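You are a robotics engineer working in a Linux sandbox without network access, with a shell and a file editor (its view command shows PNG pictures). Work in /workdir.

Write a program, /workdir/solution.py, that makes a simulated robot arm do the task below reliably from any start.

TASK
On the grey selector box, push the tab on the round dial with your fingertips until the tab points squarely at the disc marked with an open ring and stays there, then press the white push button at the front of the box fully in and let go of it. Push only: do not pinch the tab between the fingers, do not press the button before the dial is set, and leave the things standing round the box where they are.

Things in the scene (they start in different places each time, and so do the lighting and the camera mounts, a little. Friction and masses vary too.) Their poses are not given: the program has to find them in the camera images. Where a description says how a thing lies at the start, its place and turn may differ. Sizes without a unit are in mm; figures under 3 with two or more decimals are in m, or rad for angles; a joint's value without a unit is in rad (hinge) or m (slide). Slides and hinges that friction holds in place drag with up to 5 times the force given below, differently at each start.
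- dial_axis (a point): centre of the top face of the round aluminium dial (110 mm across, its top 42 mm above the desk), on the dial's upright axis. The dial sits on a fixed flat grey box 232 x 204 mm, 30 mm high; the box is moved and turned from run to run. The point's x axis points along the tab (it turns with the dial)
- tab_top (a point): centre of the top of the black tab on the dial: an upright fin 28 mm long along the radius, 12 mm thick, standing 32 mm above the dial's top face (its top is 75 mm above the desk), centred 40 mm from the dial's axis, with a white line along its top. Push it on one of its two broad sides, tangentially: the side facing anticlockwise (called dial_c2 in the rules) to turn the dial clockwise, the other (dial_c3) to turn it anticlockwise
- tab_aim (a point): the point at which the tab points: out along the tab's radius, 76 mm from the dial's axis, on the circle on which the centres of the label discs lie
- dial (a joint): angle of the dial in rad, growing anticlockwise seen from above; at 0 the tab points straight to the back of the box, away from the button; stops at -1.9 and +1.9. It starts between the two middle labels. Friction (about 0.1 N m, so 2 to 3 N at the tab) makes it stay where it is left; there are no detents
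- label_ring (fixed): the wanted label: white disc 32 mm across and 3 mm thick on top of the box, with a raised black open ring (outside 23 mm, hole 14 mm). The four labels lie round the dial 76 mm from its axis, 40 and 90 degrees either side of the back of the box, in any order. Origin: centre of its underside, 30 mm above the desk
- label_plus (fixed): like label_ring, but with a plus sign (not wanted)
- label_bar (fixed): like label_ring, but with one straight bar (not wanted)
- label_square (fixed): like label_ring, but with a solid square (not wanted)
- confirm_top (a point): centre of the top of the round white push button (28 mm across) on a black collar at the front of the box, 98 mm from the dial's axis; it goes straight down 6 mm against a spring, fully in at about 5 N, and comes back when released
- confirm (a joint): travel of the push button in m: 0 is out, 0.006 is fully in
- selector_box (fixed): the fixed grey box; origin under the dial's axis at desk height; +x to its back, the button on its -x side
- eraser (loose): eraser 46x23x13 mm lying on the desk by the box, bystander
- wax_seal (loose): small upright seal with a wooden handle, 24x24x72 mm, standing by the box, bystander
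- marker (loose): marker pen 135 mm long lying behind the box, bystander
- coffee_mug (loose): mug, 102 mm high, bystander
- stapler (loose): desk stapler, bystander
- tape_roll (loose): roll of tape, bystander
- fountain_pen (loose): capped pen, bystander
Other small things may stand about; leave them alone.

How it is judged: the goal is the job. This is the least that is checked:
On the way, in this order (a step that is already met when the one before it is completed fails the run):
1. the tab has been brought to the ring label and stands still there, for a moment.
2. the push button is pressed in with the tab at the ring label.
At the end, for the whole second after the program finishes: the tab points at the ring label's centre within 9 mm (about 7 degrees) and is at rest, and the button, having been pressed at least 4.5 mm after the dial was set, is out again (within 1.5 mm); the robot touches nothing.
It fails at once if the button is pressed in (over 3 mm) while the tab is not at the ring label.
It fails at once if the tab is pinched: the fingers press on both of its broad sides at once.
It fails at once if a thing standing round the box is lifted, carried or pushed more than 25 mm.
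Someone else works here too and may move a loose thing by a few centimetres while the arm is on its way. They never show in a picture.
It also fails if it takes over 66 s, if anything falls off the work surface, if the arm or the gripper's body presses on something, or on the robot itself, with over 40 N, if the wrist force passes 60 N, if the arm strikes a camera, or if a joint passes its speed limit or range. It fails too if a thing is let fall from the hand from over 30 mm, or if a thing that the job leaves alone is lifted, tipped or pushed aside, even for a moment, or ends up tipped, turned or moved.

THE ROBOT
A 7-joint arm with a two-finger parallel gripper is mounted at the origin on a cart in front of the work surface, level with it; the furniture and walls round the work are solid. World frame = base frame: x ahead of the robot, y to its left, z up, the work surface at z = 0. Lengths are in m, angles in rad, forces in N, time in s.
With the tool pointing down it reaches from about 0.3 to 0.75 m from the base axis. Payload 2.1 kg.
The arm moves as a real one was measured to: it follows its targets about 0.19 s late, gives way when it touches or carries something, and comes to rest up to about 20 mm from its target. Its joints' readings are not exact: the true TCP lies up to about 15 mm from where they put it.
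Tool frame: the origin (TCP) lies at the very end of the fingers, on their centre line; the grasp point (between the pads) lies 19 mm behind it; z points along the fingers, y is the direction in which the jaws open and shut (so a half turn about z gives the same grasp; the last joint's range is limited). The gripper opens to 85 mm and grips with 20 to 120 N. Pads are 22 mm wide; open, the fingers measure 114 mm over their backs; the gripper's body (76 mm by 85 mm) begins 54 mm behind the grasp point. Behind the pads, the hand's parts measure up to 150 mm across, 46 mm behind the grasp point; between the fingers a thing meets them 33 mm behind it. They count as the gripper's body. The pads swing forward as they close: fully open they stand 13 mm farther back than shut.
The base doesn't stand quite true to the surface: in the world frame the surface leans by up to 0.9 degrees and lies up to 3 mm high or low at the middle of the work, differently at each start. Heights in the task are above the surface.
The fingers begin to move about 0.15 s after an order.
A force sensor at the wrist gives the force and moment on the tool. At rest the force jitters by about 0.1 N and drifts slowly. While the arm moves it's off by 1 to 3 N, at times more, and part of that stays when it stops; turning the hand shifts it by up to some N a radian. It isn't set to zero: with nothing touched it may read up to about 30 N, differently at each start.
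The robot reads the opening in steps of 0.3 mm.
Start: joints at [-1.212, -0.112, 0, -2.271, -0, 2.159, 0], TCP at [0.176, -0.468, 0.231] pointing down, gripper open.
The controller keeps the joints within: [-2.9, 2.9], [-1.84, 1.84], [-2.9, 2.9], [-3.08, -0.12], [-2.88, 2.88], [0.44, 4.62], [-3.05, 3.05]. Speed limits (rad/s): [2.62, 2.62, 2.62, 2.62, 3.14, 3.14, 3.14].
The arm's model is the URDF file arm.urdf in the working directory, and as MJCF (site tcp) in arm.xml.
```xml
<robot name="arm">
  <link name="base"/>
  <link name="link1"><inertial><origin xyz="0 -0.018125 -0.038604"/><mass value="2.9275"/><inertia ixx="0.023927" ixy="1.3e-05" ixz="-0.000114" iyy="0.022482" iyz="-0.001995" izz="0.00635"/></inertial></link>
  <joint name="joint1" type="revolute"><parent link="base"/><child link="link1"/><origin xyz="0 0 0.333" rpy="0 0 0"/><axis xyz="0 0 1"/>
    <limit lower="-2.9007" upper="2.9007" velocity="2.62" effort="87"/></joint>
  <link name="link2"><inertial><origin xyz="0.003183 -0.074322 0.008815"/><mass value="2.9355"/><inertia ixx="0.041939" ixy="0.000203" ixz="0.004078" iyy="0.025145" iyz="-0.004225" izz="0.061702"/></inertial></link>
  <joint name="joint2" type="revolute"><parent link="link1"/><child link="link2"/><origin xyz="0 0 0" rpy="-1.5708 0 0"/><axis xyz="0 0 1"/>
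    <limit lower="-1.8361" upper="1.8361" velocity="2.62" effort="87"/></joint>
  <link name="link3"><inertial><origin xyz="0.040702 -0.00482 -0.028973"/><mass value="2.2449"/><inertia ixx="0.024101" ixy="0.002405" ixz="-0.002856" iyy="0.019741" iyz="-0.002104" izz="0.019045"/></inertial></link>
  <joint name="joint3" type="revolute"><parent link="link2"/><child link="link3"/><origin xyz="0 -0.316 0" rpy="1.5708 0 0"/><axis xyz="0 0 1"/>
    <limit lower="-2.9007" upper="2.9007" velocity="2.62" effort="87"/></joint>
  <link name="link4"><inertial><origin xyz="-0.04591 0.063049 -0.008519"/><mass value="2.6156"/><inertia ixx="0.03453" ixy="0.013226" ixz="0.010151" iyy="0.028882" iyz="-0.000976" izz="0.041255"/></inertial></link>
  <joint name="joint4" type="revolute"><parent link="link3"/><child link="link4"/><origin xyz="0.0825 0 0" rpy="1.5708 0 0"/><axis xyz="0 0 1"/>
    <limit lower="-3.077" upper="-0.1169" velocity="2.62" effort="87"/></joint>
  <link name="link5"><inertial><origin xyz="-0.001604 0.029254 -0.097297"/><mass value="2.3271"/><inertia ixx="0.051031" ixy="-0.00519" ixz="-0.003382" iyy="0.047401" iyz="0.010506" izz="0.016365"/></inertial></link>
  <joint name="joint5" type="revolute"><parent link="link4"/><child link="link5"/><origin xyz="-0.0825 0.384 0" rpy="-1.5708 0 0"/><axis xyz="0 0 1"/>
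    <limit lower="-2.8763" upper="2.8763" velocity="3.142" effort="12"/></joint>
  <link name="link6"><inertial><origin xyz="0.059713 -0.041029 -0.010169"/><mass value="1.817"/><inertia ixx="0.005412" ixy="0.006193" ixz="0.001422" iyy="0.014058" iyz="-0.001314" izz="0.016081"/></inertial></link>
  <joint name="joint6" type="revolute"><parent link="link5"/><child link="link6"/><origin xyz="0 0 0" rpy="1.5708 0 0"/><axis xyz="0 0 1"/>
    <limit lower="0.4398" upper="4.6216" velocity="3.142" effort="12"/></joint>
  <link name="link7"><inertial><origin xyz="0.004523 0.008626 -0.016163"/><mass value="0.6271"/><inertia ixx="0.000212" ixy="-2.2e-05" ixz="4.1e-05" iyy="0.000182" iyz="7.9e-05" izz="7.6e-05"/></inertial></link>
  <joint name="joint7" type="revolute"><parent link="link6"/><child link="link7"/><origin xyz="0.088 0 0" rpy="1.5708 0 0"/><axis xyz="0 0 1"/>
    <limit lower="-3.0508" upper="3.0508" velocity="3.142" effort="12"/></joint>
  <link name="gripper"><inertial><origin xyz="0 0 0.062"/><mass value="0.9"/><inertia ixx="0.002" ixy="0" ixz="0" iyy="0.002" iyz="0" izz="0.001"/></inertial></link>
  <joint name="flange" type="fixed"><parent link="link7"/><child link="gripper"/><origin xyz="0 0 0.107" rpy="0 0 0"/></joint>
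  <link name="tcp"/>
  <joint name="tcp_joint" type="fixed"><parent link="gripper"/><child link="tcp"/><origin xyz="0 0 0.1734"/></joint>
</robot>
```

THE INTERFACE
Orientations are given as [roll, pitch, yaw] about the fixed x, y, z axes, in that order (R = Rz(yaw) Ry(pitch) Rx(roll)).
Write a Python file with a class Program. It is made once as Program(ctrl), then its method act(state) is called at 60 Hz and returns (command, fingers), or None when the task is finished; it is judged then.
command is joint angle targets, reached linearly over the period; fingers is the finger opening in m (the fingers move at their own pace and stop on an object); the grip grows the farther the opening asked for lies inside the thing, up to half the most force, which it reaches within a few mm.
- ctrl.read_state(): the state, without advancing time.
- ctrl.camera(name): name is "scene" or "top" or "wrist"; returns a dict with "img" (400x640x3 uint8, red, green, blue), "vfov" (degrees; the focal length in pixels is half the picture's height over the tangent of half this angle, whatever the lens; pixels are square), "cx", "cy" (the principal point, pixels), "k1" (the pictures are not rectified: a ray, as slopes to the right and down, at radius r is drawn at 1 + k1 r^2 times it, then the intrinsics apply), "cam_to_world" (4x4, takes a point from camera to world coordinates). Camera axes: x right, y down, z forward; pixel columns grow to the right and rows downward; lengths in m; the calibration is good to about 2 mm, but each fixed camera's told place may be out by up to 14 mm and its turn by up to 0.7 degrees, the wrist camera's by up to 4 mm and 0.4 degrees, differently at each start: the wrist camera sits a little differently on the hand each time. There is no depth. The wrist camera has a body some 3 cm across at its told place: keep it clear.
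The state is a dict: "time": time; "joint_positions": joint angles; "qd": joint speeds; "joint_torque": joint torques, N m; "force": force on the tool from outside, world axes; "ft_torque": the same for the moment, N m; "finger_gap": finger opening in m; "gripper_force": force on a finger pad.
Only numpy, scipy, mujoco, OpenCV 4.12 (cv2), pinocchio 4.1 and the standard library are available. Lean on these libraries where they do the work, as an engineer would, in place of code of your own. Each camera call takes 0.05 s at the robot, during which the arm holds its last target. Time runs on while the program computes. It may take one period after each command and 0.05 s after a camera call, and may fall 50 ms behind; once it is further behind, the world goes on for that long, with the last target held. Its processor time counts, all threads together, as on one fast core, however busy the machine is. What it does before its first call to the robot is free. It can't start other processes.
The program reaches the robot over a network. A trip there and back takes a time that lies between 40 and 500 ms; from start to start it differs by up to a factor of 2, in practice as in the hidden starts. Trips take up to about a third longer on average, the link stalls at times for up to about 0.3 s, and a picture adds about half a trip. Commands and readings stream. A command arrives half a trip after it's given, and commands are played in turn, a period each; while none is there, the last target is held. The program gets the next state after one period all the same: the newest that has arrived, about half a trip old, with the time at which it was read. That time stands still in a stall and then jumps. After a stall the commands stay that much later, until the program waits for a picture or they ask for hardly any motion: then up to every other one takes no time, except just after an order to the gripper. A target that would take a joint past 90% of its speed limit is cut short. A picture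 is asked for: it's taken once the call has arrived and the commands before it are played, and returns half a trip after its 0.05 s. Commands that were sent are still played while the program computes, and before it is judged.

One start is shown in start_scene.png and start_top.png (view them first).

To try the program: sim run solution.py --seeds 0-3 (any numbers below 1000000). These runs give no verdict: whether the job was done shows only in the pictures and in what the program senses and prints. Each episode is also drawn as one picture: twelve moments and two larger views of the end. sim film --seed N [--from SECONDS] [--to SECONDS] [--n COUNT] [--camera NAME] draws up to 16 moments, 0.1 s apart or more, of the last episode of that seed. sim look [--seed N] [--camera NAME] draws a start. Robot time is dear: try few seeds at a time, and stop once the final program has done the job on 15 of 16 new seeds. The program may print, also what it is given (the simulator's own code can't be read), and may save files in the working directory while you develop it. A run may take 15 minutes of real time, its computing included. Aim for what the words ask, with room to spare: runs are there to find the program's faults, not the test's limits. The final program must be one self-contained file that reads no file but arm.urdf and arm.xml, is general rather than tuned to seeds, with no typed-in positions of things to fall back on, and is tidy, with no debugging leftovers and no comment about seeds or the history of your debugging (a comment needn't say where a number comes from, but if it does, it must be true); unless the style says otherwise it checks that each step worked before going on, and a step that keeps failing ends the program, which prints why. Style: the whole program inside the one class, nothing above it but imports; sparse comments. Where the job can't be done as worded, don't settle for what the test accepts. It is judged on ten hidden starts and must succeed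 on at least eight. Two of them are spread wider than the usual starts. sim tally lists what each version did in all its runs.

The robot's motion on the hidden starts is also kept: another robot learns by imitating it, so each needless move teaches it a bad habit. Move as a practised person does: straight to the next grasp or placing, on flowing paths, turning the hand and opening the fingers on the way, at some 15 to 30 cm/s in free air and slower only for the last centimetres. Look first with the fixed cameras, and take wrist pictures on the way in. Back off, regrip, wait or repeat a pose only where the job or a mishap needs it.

View /workdir/start_scene.png

View /workdir/start_top.png

```bash
cd /workdir; ls -la; cat arm.xml; sim --help; nproc
```

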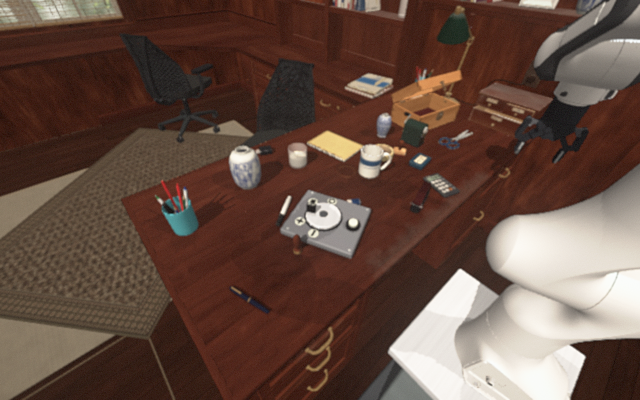

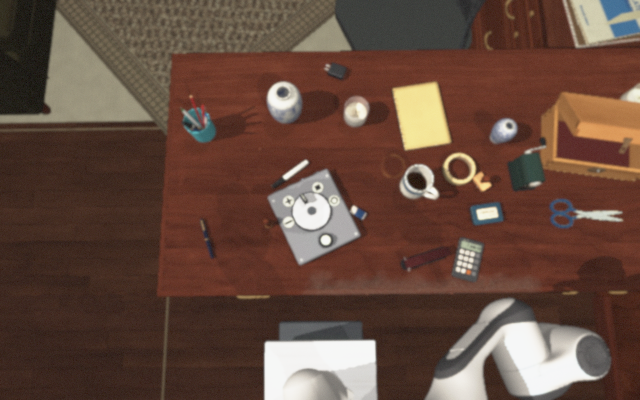

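```text
total 828
drwxr-xr-x  3 agent agent   4096 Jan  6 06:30 .
drwxr-xr-x 23 root  root    4096 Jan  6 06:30 ..
-rw-r--r--  1 agent agent   3548 Jan  1  1970 arm.urdf
-rw-r--r--  1 agent agent   2519 Jan  1  1970 arm.xml
drwxr-xr-x  2 agent agent   4096 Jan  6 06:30 pics
-rw-r--r--  1 agent agent 420750 Jan  1  1970 start_scene.png
-rw-r--r--  1 agent agent 403039 Jan  1  1970 start_top.png
<mujoco model="arm">
  <compiler angle="radian" eulerseq="XYZ"/>
  <worldbody>
    <body name="link1" pos="0 0 0.333" euler="0 0 0">
      <joint name="joint1" axis="0 0 1" range="-2.9007 2.9007" armature="0.159"/>
      <inertial pos="0 -0.018125 -0.038604" mass="2.9275" fullinertia="0.023927 0.022482 0.00635 1.3e-05 -0.000114 -0.001995"/>
      <body name="link2" pos="0 0 0" euler="-1.5708 0 0">
        <joint name="joint2" axis="0 0 1" range="-1.8361 1.8361" armature="0.119"/>
        <inertial pos="0.003183 -0.074322 0.008815" mass="2.9355" fullinertia="0.041939 0.025145 0.061702 0.000203 0.004078 -0.004225"/>
        <body name="link3" pos="0 -0.316 0" euler="1.5708 0 0">
          <joint name="joint3" axis="0 0 1" range="-2.9007 2.9007" armature="0.101"/>
          <inertial pos="0.040702 -0.00482 -0.028973" mass="2.2449" fullinertia="0.024101 0.019741 0.019045 0.002405 -0.002856 -0.002104"/>
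          <body name="link4" pos="0.0825 0 0" euler="1.5708 0 0">
            <joint name="joint4" axis="0 0 1" range="-3.077 -0.1169" armature="0.0946"/>
            <inertial pos="-0.04591 0.063049 -0.008519" mass="2.6156" fullinertia="0.03453 0.028882 0.041255 0.013226 0.010151 -0.000976"/>
            <body name="link5" pos="-0.0825 0.384 0" euler="-1.5708 0 0">
              <joint name="joint5" axis="0 0 1" range="-2.8763 2.8763" armature="0.0529"/>
              <inertial pos="-0.001604 0.029254 -0.097297" mass="2.3271" fullinertia="0.051031 0.047401 0.016365 -0.00519 -0.003382 0.010506"/>
              <body name="link6" pos="0 0 0" euler="1.5708 0 0">
                <joint name="joint6" axis="0 0 1" range="0.4398 4.6216" armature="0.0323"/>
                <inertial pos="0.059713 -0.041029 -0.010169" mass="1.817" fullinertia="0.005412 0.014058 0.016081 0.006193 0.001422 -0.001314"/>
                <body name="link7" pos="0.088 0 0" euler="1.5708 0 0">
                  <joint name="joint7" axis="0 0 1" range="-3.0508 3.0508" armature="0.027"/>
                  <inertial pos="0.004523 0.008626 -0.016163" mass="0.6271" fullinertia="0.000212 0.000182 7.6e-05 -2.2e-05 4.1e-05 7.9e-05"/>
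                  <body name="gripper" pos="0 0 0.107" euler="0 0 0">
                    <inertial pos="0 0 0.062" mass="0.9" diaginertia="0.002 0.002 0.001"/>
                    <site name="tcp" pos="0 0 0.1734"/>
                  </body>
                </body>
              </body>
            </body>
          </body>
        </body>
      </body>
    </body>
  </worldbody>
</mujoco>usage: sim [-h] {run,look,film,tally} ...

positional arguments:
  {run,look,film,tally}

options:
  -h, --help            show this help message and exit
4
```

```bash
cd /workdir; for c in run look film tally; do sim $c --help; done; ls pics; which python python3; python3 -c "import cv2,mujoco,pinocchio,scipy;print(mujoco.__version__,scipy.__version__)"; python3 -c "import matplotlib"; sim look --seed 1 --camera wrist
```

```text
usage: sim run [-h] [--seeds SEEDS] [--film] program

positional arguments:
  program

options:
  -h, --help     show this help message and exit
  --seeds SEEDS
  --film
usage: sim look [-h] [--seed SEED] [--camera CAMERA]

options:
  -h, --help       show this help message and exit
  --seed SEED
  --camera CAMERA
usage: sim film [-h] [--seed SEED] [--from START] [--to STOP] [--n N]
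                [--camera CAMERA]

options:
  -h, --help       show this help message and exit
  --seed SEED
  --from START
  --to STOP
  --n N
  --camera CAMERA
usage: sim tally [-h] [program]

positional arguments:
  program

options:
  -h, --help  show this help message and exit
/bin/python
/bin/python3
3.10.0 1.16.1
picture: /workdir/pics/look_1.png
Traceback (most recent call last):
  File "<string>", line 1, in <module>
    import matplotlib
ModuleNotFoundError: No module named 'matplotlib'
```

View /workdir/pics/look_1.png

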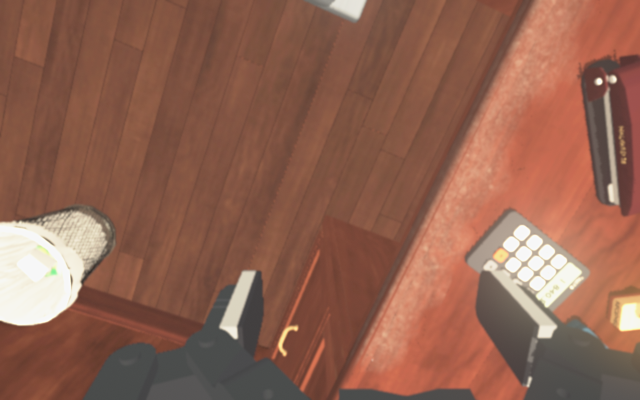

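```bash
cd /workdir; mkdir -p dev data; cat > dev/grab.py <<'E'
import numpy as np, pickle, time, os
class Program:
    def __init__(s, ctrl):
        s.c=ctrl
    def act(s, st):
        d={'st':st}
        for n in ('top','scene','wrist'):
            d[n]=s.c.camera(n); print(n, s.c.read_state()['time'])
        k=len([f for f in os.listdir('data') if f.startswith('g')])
        pickle.dump(d,open('data/g%d_%d.pkl'%(k,os.getpid()),'wb'))
        if k==0:
            print(st)
        for n in ('top','scene','wrist'): print(n,{a:(np.round(b,4).tolist()) for a,b in d[n].items() if a!='img'})
        return None
E
time sim run dev/grab.py --seeds 0-7; ls data pics
```

```text
seed 0: ran (2.18 s)
  peaks (forces smoothed over 0.04 s; joint_speed as a share of its limit): {'wrist_N': 0.04, 'joint_speed': 0.0}
  printed:
    top 0.2167
    scene 0.5083
    wrist 0.7917
    top {'vfov': 47.1043, 'cx': 319.608, 'cy': 198.593, 'k1': -0.0094, 'cam_to_world': [[-0.0031, -0.9822, 0.188, 0.319], [-1.0, 0.0043, 0.0059, 0.0088], [-0.0066, -0.1879, -0.9822, 1.3908], [0.0, 0.0, 0.0, 1.0]]}
    scene {'vfov': 72.4209, 'cx': 318.7761, 'cy': 199.8257, 'k1': 0.0035, 'cam_to_world': [[-0.6922, -0.476, 0.5424, 0.0797], [-0.7211, 0.4849, -0.4948, 0.3944], [-0.0275, -0.7337, -0.6789, 0.638], [0.0, 0.0, 0.0, 1.0]]}
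    wrist {'vfov': 57.0432, 'cx': 320.3633, 'cy': 199.0372, 'k1': -0.0012, 'cam_to_world': [[0.9365, 0.3352, 0.1032, 0.1278], [0.3508, -0.8947, -0.2764, -0.4032], [-0.0003, 0.2951, -0.9555, 0.3712], [0.0, 0.0, 0.0, 1.0]]}
seed 1: ran (2.23 s)
  peaks (forces smoothed over 0.04 s; joint_speed as a share of its limit): {'wrist_N': 0.04, 'joint_speed': 0.0}
  printed:
    top 0.225
    scene 0.5333
    wrist 0.8417
    {'time': 0.0, 'joint_positions': array([-1.21199635e+00, -1.09857779e-01,  3.96462401e-06, -2.27635519e+00,
            6.02561249e-06,  2.15884926e+00, -8.86064879e-06]), 'qd': array([-1.13894192e-03, -2.30091553e-04,  1.45389607e-03,  1.32987980e-03,
            7.01889498e-04,  1.31141469e-03,  5.95525747e-05]), 'joint_torque': array([  0.30363927, -27.37210968,   0.26667392,  23.7798924 ,
             0.68617202,   2.65628257,   0.08783134]), 'force': array([ 1.15427945, -7.80888098, -3.48381313]), 'ft_torque': array([ 0.01771696, -0.01300443,  0.01035948]), 'gripper_force': 0.0, 'finger_gap': 0.08534}
    top {'vfov': 47.1043, 'cx': 319.608, 'cy': 198.593, 'k1': -0.0094, 'cam_to_world': [[-0.0188, -0.9881, 0.1529, 0.3256], [-0.9998, 0.0187, -0.0021, 0.0139], [-0.0008, -0.1529, -0.9882, 1.38], [0.0, 0.0, 0.0, 1.0]]}
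    scene {'vfov': 72.4209, 'cx': 318.7761, 'cy': 199.8257, 'k1': 0.0035, 'cam_to_world': [[-0.6466, -0.5162, 0.5616, 0.107], [-0.7628, 0.4368, -0.4768, 0.4209], [0.0008, -0.7367, -0.6762, 0.632], [0.0, 0.0, 0.0, 1.0]]}
    wrist {'vfov': 57.0432, 'cx': 320.3633, 'cy': 199.0372, 'k1': -0.0012, 'cam_to_world': [[0.9365, 0.3352, 0.1032, 0.1278], [0.3508, -0.8947, -0.2764, -0.4032], [-0.0003, 0.2951, -0.9555, 0.3712], [0.0, 0.0, 0.0, 1.0]]}
seed 2: ran (2.02 s)
  peaks (forces smoothed over 0.04 s; joint_speed as a share of its limit): {'wrist_N': 0.07, 'joint_speed': 0.0}
  printed:
    top 0.1833
    scene 0.4167
    wrist 0.6583
    top {'vfov': 47.1043, 'cx': 319.608, 'cy': 198.593, 'k1': -0.0094, 'cam_to_world': [[-0.0302, -0.9813, 0.1901, 0.298], [-0.9993, 0.0336, 0.0147, -0.0133], [-0.0208, -0.1896, -0.9816, 1.4136], [0.0, 0.0, 0.0, 1.0]]}
    scene {'vfov': 72.4209, 'cx': 318.7761, 'cy': 199.8257, 'k1': 0.0035, 'cam_to_world': [[-0.6603, -0.504, 0.5568, 0.0707], [-0.7509, 0.4563, -0.4774, 0.3993], [-0.0135, -0.7333, -0.6798, 0.6348], [0.0, 0.0, 0.0, 1.0]]}
    wrist {'vfov': 57.0432, 'cx': 320.3633, 'cy': 199.0372, 'k1': -0.0012, 'cam_to_world': [[0.9365, 0.3352, 0.1032, 0.1278], [0.3508, -0.8947, -0.2764, -0.4032], [-0.0003, 0.2951, -0.9555, 0.3712], [0.0, 0.0, 0.0, 1.0]]}
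seed 3: ran (2.14 s)
  peaks (forces smoothed over 0.04 s; joint_speed as a share of its limit): {'wrist_N': 0.05, 'joint_speed': 0.0}
  printed:
    top 0.2083
    scene 0.4833
    wrist 0.7667
    top {'vfov': 47.1043, 'cx': 319.608, 'cy': 198.593, 'k1': -0.0094, 'cam_to_world': [[-0.012, -0.9824, 0.1865, 0.2952], [-0.9999, 0.0127, 0.0025, -0.0046], [-0.0048, -0.1864, -0.9825, 1.4021], [0.0, 0.0, 0.0, 1.0]]}
    scene {'vfov': 72.4209, 'cx': 318.7761, 'cy': 199.8257, 'k1': 0.0035, 'cam_to_world': [[-0.6374, -0.5149, 0.5733, 0.0751], [-0.7705, 0.4201, -0.4794, 0.4166], [0.006, -0.7473, -0.6645, 0.6297], [0.0, 0.0, 0.0, 1.0]]}
    wrist {'vfov': 57.0432, 'cx': 320.3633, 'cy': 199.0372, 'k1': -0.0012, 'cam_to_world': [[0.9364, 0.3353, 0.1032, 0.1278], [0.3508, -0.8947, -0.2764, -0.4032], [-0.0003, 0.2951, -0.9555, 0.3712], [0.0, 0.0, 0.0, 1.0]]}
seed 4: ran (2.43 s)
  peaks (forces smoothed over 0.04 s; joint_speed as a share of its limit): {'wrist_N': 0.04, 'joint_speed': 0.0}
  printed:
    top 0.2667
    scene 0.65
    wrist 1.025
    top {'vfov': 47.1043, 'cx': 319.608, 'cy': 198.593, 'k1': -0.0094, 'cam_to_world': [[-0.0377, -0.9827, 0.1813, 0.3244], [-0.9993, 0.0362, -0.0115, 0.0135], [0.0047, -0.1816, -0.9834, 1.3753], [0.0, 0.0, 0.0, 1.0]]}
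    scene {'vfov': 72.4209, 'cx': 318.7761, 'cy': 199.8257, 'k1': 0.0035, 'cam_to_world': [[-0.664, -0.5195, 0.5378, 0.0959], [-0.7476, 0.4449, -0.4932, 0.4295], [0.0169, -0.7295, -0.6838, 0.6616], [0.0, 0.0, 0.0, 1.0]]}
    wrist {'vfov': 57.0432, 'cx': 320.3633, 'cy': 199.0372, 'k1': -0.0012, 'cam_to_world': [[0.9365, 0.3352, 0.1032, 0.1278], [0.3508, -0.8947, -0.2764, -0.4032], [-0.0003, 0.2951, -0.9555, 0.3712], [0.0, 0.0, 0.0, 1.0]]}
seed 5: ran (2.35 s)
  peaks (forces smoothed over 0.04 s; joint_speed as a share of its limit): {'wrist_N': 0.07, 'joint_speed': 0.0}
  printed:
    top 0.25
    scene 0.6
    wrist 0.95
    top {'vfov': 47.1043, 'cx': 319.608, 'cy': 198.593, 'k1': -0.0094, 'cam_to_world': [[-0.0432, -0.9795, 0.1967, 0.2896], [-0.9989, 0.0455, 0.0073, -0.0095], [-0.0161, -0.1961, -0.9804, 1.4018], [0.0, 0.0, 0.0, 1.0]]}
    scene {'vfov': 72.4209, 'cx': 318.7761, 'cy': 199.8257, 'k1': 0.0035, 'cam_to_world': [[-0.6493, -0.4845, 0.5862, 0.0905], [-0.7604, 0.4282, -0.4883, 0.4243], [-0.0145, -0.7628, -0.6465, 0.6345], [0.0, 0.0, 0.0, 1.0]]}
    wrist {'vfov': 57.0432, 'cx': 320.3633, 'cy': 199.0372, 'k1': -0.0012, 'cam_to_world': [[0.9365, 0.3352, 0.1032, 0.1278], [0.3508, -0.8947, -0.2764, -0.4032], [-0.0003, 0.2951, -0.9555, 0.3712], [0.0, 0.0, 0.0, 1.0]]}
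seed 6: ran (2.23 s)
  peaks (forces smoothed over 0.04 s; joint_speed as a share of its limit): {'wrist_N': 0.06, 'joint_speed': 0.0}
  printed:
    top 0.225
    scene 0.5417
    wrist 0.85
    top {'vfov': 47.1043, 'cx': 319.608, 'cy': 198.593, 'k1': -0.0094, 'cam_to_world': [[0.0267, -0.9846, 0.1727, 0.3086], [-0.9996, -0.0265, 0.0038, -0.0119], [0.0008, -0.1727, -0.985, 1.4143], [0.0, 0.0, 0.0, 1.0]]}
    scene {'vfov': 72.4209, 'cx': 318.7761, 'cy': 199.8257, 'k1': 0.0035, 'cam_to_world': [[-0.6755, -0.4888, 0.5521, 0.1062], [-0.7372, 0.4628, -0.4923, 0.4326], [-0.0149, -0.7395, -0.6729, 0.6644], [0.0, 0.0, 0.0, 1.0]]}
    wrist {'vfov': 57.0432, 'cx': 320.3633, 'cy': 199.0372, 'k1': -0.0012, 'cam_to_world': [[0.9365, 0.3352, 0.1032, 0.1278], [0.3508, -0.8947, -0.2764, -0.4032], [-0.0003, 0.2951, -0.9555, 0.3712], [0.0, 0.0, 0.0, 1.0]]}
seed 7: ran (2.12 s)
  peaks (forces smoothed over 0.04 s; joint_speed as a share of its limit): {'wrist_N': 0.09, 'joint_speed': 0.0}
  printed:
    top 0.2
    scene 0.4667
    wrist 0.7417
    top {'vfov': 47.1043, 'cx': 319.608, 'cy': 198.593, 'k1': -0.0094, 'cam_to_world': [[-0.0122, -0.9823, 0.1867, 0.2981], [-0.9999, 0.0097, -0.0141, 0.0007], [0.012, -0.1868, -0.9823, 1.3756], [0.0, 0.0, 0.0, 1.0]]}
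    scene {'vfov': 72.4209, 'cx': 318.7761, 'cy': 199.8257, 'k1': 0.0035, 'cam_to_world': [[-0.6571, -0.4702, 0.5892, 0.0591], [-0.7534, 0.4341, -0.4939, 0.4054], [-0.0235, -0.7684, -0.6395, 0.6267], [0.0, 0.0, 0.0, 1.0]]}
    wrist {'vfov': 57.0432, 'cx': 320.3633, 'cy': 199.0372, 'k1': -0.0012, 'cam_to_world': [[0.9365, 0.3353, 0.1032, 0.1278], [0.3508, -0.8947, -0.2764, -0.4032], [-0.0003, 0.2951, -0.9555, 0.3712], [0.0, 0.0, 0.0, 1.0]]}
8 run
data:
g0_956.pkl
g1_957.pkl
g2_955.pkl
g3_959.pkl
g4_987.pkl
g5_993.pkl
g6_996.pkl
g7_990.pkl

pics:
look_1.png

real	0m54.636s
user	0m0.075s
sys	0m0.016s
```

```bash
cd /workdir; cat > dev/v.py <<'E'
import pickle,glob,cv2,numpy as np
fs=sorted(glob.glob('data/g*.pkl'))
D=[pickle.load(open(f,'rb')) for f in fs]
cv2.imwrite('pics/a.png',np.vstack([np.hstack([d['top']['img'][30:330,120:520,::-1] for d in D[i:i+4]]) for i in (0,4)]))
def rect(c,z,res=0.001):
    xs=np.arange(0.75,0.3,-res); ys=np.arange(0.25,-0.25,-res)
    X,Y=np.meshgrid(xs,ys,indexing='ij'); P=np.stack([X,Y,X*0+z],-1)
    T=np.array(c['cam_to_world']); p=(P-T[:3,3])@T[:3,:3]; u=p[...,:2]/p[...,2:]
    u=u*(1+c['k1']*(u**2).sum(-1,keepdims=True)); f=200/np.tan(np.radians(c['vfov']/2))
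    return cv2.remap(c['img'],(u[...,0]*f+c['cx']).astype('f4'),(u[...,1]*f+c['cy']).astype('f4'),cv2.INTER_CUBIC)[...,::-1]
for n in('top','scene'):
  cv2.imwrite('pics/r%s.png'%n,np.vstack([np.hstack([rect(d[n],.033) for d in D[i:i+4]]) for i in (0,4)]))
import mujoco
m=mujoco.MjModel.from_xml_path('arm.xml');dd=mujoco.MjData(m)
d=D[0];dd.qpos[:]=d['st']['joint_positions'];mujoco.mj_forward(m,dd)
T=np.eye(4);T[:3,:3]=dd.site_xmat[0].reshape(3,3);T[:3,3]=dd.site_xpos[0]
np.set_printoptions(precision=4,suppress=True)
print(T);print(np.linalg.inv(T)@d['wrist']['cam_to_world'])
E
python3 dev/v.py
```

View /workdir/pics/a.png

View /workdir/pics/rtop.png

View /workdir/pics/rscene.png

```text
[[ 0.3512 -0.9363 -0.0027  0.1747]
 [-0.9363 -0.3512  0.0072 -0.4657]
 [-0.0076 -0.     -1.      0.2279]
 [ 0.      0.      0.      1.    ]]
[[ 0.0004  0.9532  0.3024 -0.076 ]
 [-1.      0.0003  0.0004  0.0219]
 [ 0.0003 -0.3024  0.9532 -0.1427]
 [ 0.      0.      0.      1.    ]]
```

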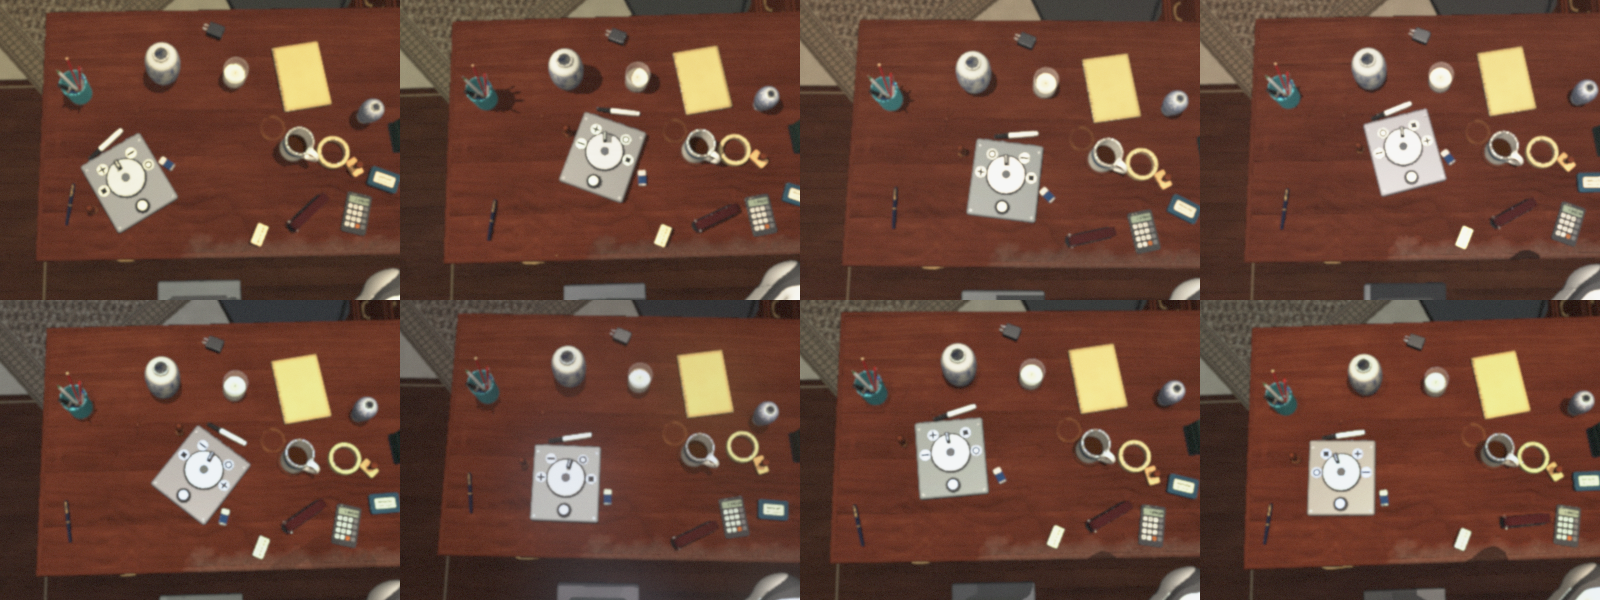

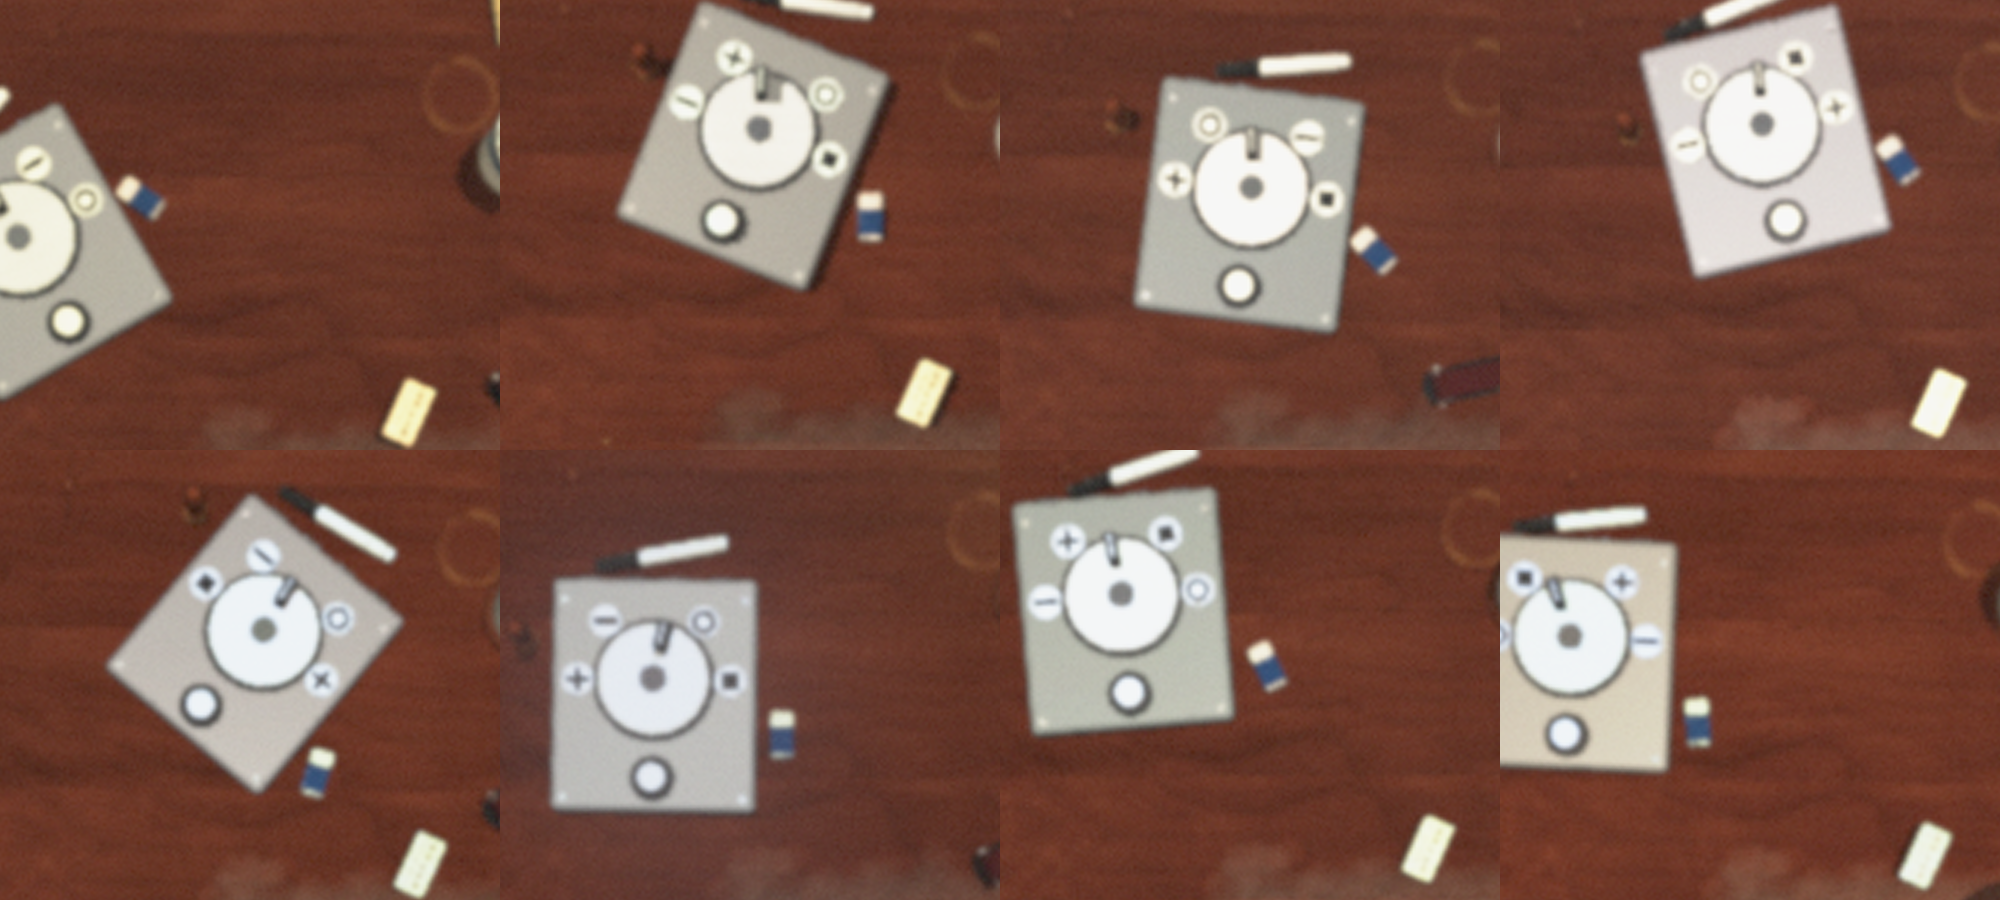

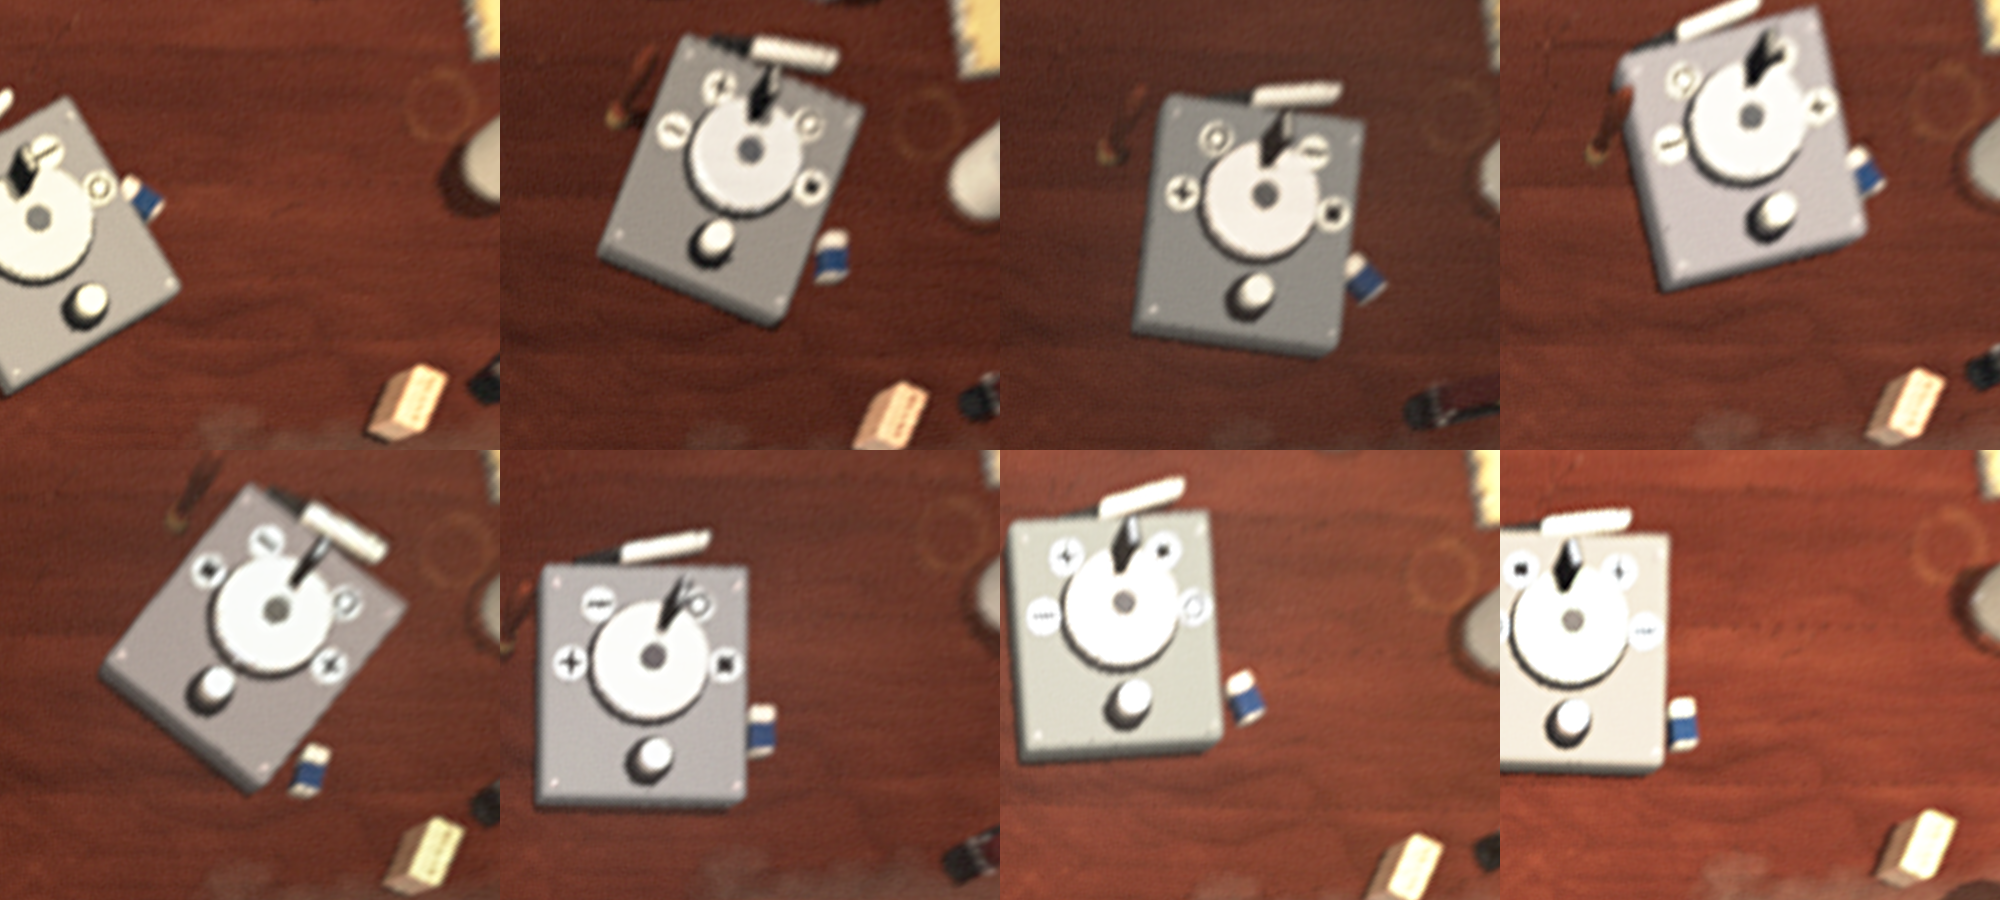

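```bash
cd /workdir; cat > dev/base.py <<'E'
import cv2
import mujoco
import numpy as np
from scipy.spatial.transform import Rotation


class Base:
    DT = 1 / 60
    LABELS = np.radians([-90, -40, 40, 90])
    def setup(self, ctrl):
        cv2.setNumThreads(1)
        self.ctrl = ctrl
        self.model = mujoco.MjModel.from_xml_path("arm.xml")
        self.data = mujoco.MjData(self.model)

    def fk(self, q):
        self.data.qpos[:] = q
        mujoco.mj_kinematics(self.model, self.data)
        return self.data.site_xpos[0].copy(), self.data.site_xmat[0].reshape(3, 3).copy()

    def jacobian(self, q):
        self.fk(q)
        mujoco.mj_comPos(self.model, self.data)
        jac = np.zeros((6, 7))
        mujoco.mj_jacSite(self.model, self.data, jac[:3], jac[3:], 0)
        return jac

    def ik(self, pose, q):
        c, s = np.cos(pose[3]), np.sin(pose[3])
        goal = np.array([[c, s, 0], [s, -c, 0], [0, 0, -1]])
        q, free = q.copy(), [0, 1, 3, 4, 5, 6]
        for _ in range(3):
            p, rot = self.fk(q)
            err = np.r_[pose[:3] - p, cv2.Rodrigues(goal @ rot.T)[0].ravel()]
            q[free] += np.linalg.solve(self.jacobian(q)[:, free], err)
        return q

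    @staticmethod
    def project(cam, pts):
        pose = np.asarray(cam["cam_to_world"])
        p = (pts - pose[:3, 3]) @ pose[:3, :3]
        u = p[..., :2] / p[..., 2:]
        u = u * (1 + cam["k1"] * (u * u).sum(-1, keepdims=True))
        return u * (cam["img"].shape[0] / 2 / np.tan(np.radians(cam["vfov"] / 2))) + (cam["cx"], cam["cy"])

    @staticmethod
    def sample(img, uv):
        flat = uv.reshape(-1, uv.shape[-2], 2).astype(np.float32)
        return cv2.remap(img, flat, None, cv2.INTER_LINEAR, borderMode=cv2.BORDER_REPLICATE).reshape(uv.shape[:-1])

    @staticmethod
    def drawing(x, y):
        r = np.hypot(x, y)
        img = np.where((x > -0.132) & (x < 0.100) & (abs(y) < 0.102), 0.6, 0.1)
        img[r < 0.059] = 0.3
        img[r < 0.055] = 1
        img[r < 0.012] = 0.45
        for a in Base.LABELS:
            img[np.hypot(x - 0.076 * np.cos(a), y - 0.076 * np.sin(a)) < 0.016] = 0.85
        img[np.hypot(x + 0.098, y) < 0.021] = 0.2
        img[np.hypot(x + 0.098, y) < 0.014] = 1
        return img.astype(np.float32)

    def find_box(self, cam):
        step = 0.004
        xs, ys = np.arange(0.15, 0.95, step), np.arange(-0.55, 0.6, step)
        grid = np.stack(np.meshgrid(xs, ys, [0.036], indexing="ij"), -1)[:, :, 0]
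        flat = self.sample(cam["img"].min(2).astype(np.float32), self.project(cam, grid))
        n = 18
        u = np.arange(-n, n + 1) * step
        x, y = np.meshgrid(u, u, indexing="ij")
        t = np.mean([self.drawing(x*np.cos(a)+y*np.sin(a), y*np.cos(a)-x*np.sin(a)) for a in np.arange(12)*np.pi/6], 0)
        score = cv2.matchTemplate(flat, t, cv2.TM_CCOEFF_NORMED)
        u = np.arange(-0.15, 0.121, 0.006); v=np.arange(-0.12, 0.121, 0.006)
        x, y = [g.ravel() for g in np.meshgrid(u, v)]
        want = self.drawing(x, y); want -= want.mean(); want /= np.linalg.norm(want)
        yaws = np.radians(np.arange(-180, 180, 3))[:, None]
        off = np.stack([x*np.cos(yaws)-y*np.sin(yaws), x*np.sin(yaws)+y*np.cos(yaws)], -1)/step
        found = []
        for _ in range(4):
            i, j = np.unravel_index(score.argmax(), score.shape)
            s0 = score[i, j]
            cv2.circle(score, (int(j), int(i)), 10, -1, -1)
            seen = self.sample(flat, (off + (i + n, j + n))[..., ::-1])
            seen -= seen.mean(1, keepdims=True)
            m = seen @ want / (np.linalg.norm(seen, axis=1) + 1e-6)
            found.append((m.max(), xs[i + n], ys[j + n], yaws[m.argmax(), 0], s0))
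        return sorted(found)[::-1]
E
cat > dev/t1.py <<'E'
import sys;sys.path.insert(0,'dev')
from base import *
import pickle,glob,time
b=Base();b.setup(None)
np.set_printoptions(precision=3,suppress=True)
for f in sorted(glob.glob('data/g*.pkl')):
    d=pickle.load(open(f,'rb'));t=time.time();r=b.find_box(d['top']);print(f,round(time.time()-t,3),np.array(r[:2]).ravel())
E
python3 dev/t1.py
```

```text
data/g0_956.pkl 0.116 [0.874 0.514 0.23  0.524 0.736 0.558 0.874 0.122 2.566 0.641]
data/g1_957.pkl 0.095 [ 0.91   0.618 -0.006 -0.367  0.685  0.47   0.414 -0.462  0.157  0.512]
data/g2_955.pkl 0.099 [ 0.898  0.562 -0.002 -0.157  0.741  0.454  0.854 -0.122 -1.466  0.533]
data/g3_959.pkl 0.098 [ 0.851  0.626 -0.01   0.262  0.658  0.426  0.826  0.366  2.566  0.499]
data/g4_987.pkl 0.099 [ 0.906  0.57  -0.014 -0.681  0.726  0.557  0.874  0.106  2.566  0.669]
data/g5_993.pkl 0.098 [0.9   0.522 0.098 0.    0.713 0.399 0.822 0.374 2.566 0.5  ]
data/g6_996.pkl 0.095 [ 0.91   0.606  0.13   0.105  0.749  0.437  0.854 -0.118 -1.414  0.505]
data/g7_990.pkl 0.093 [ 0.866  0.562  0.178 -0.052  0.738  0.415  0.838 -0.126 -1.466  0.475]
```

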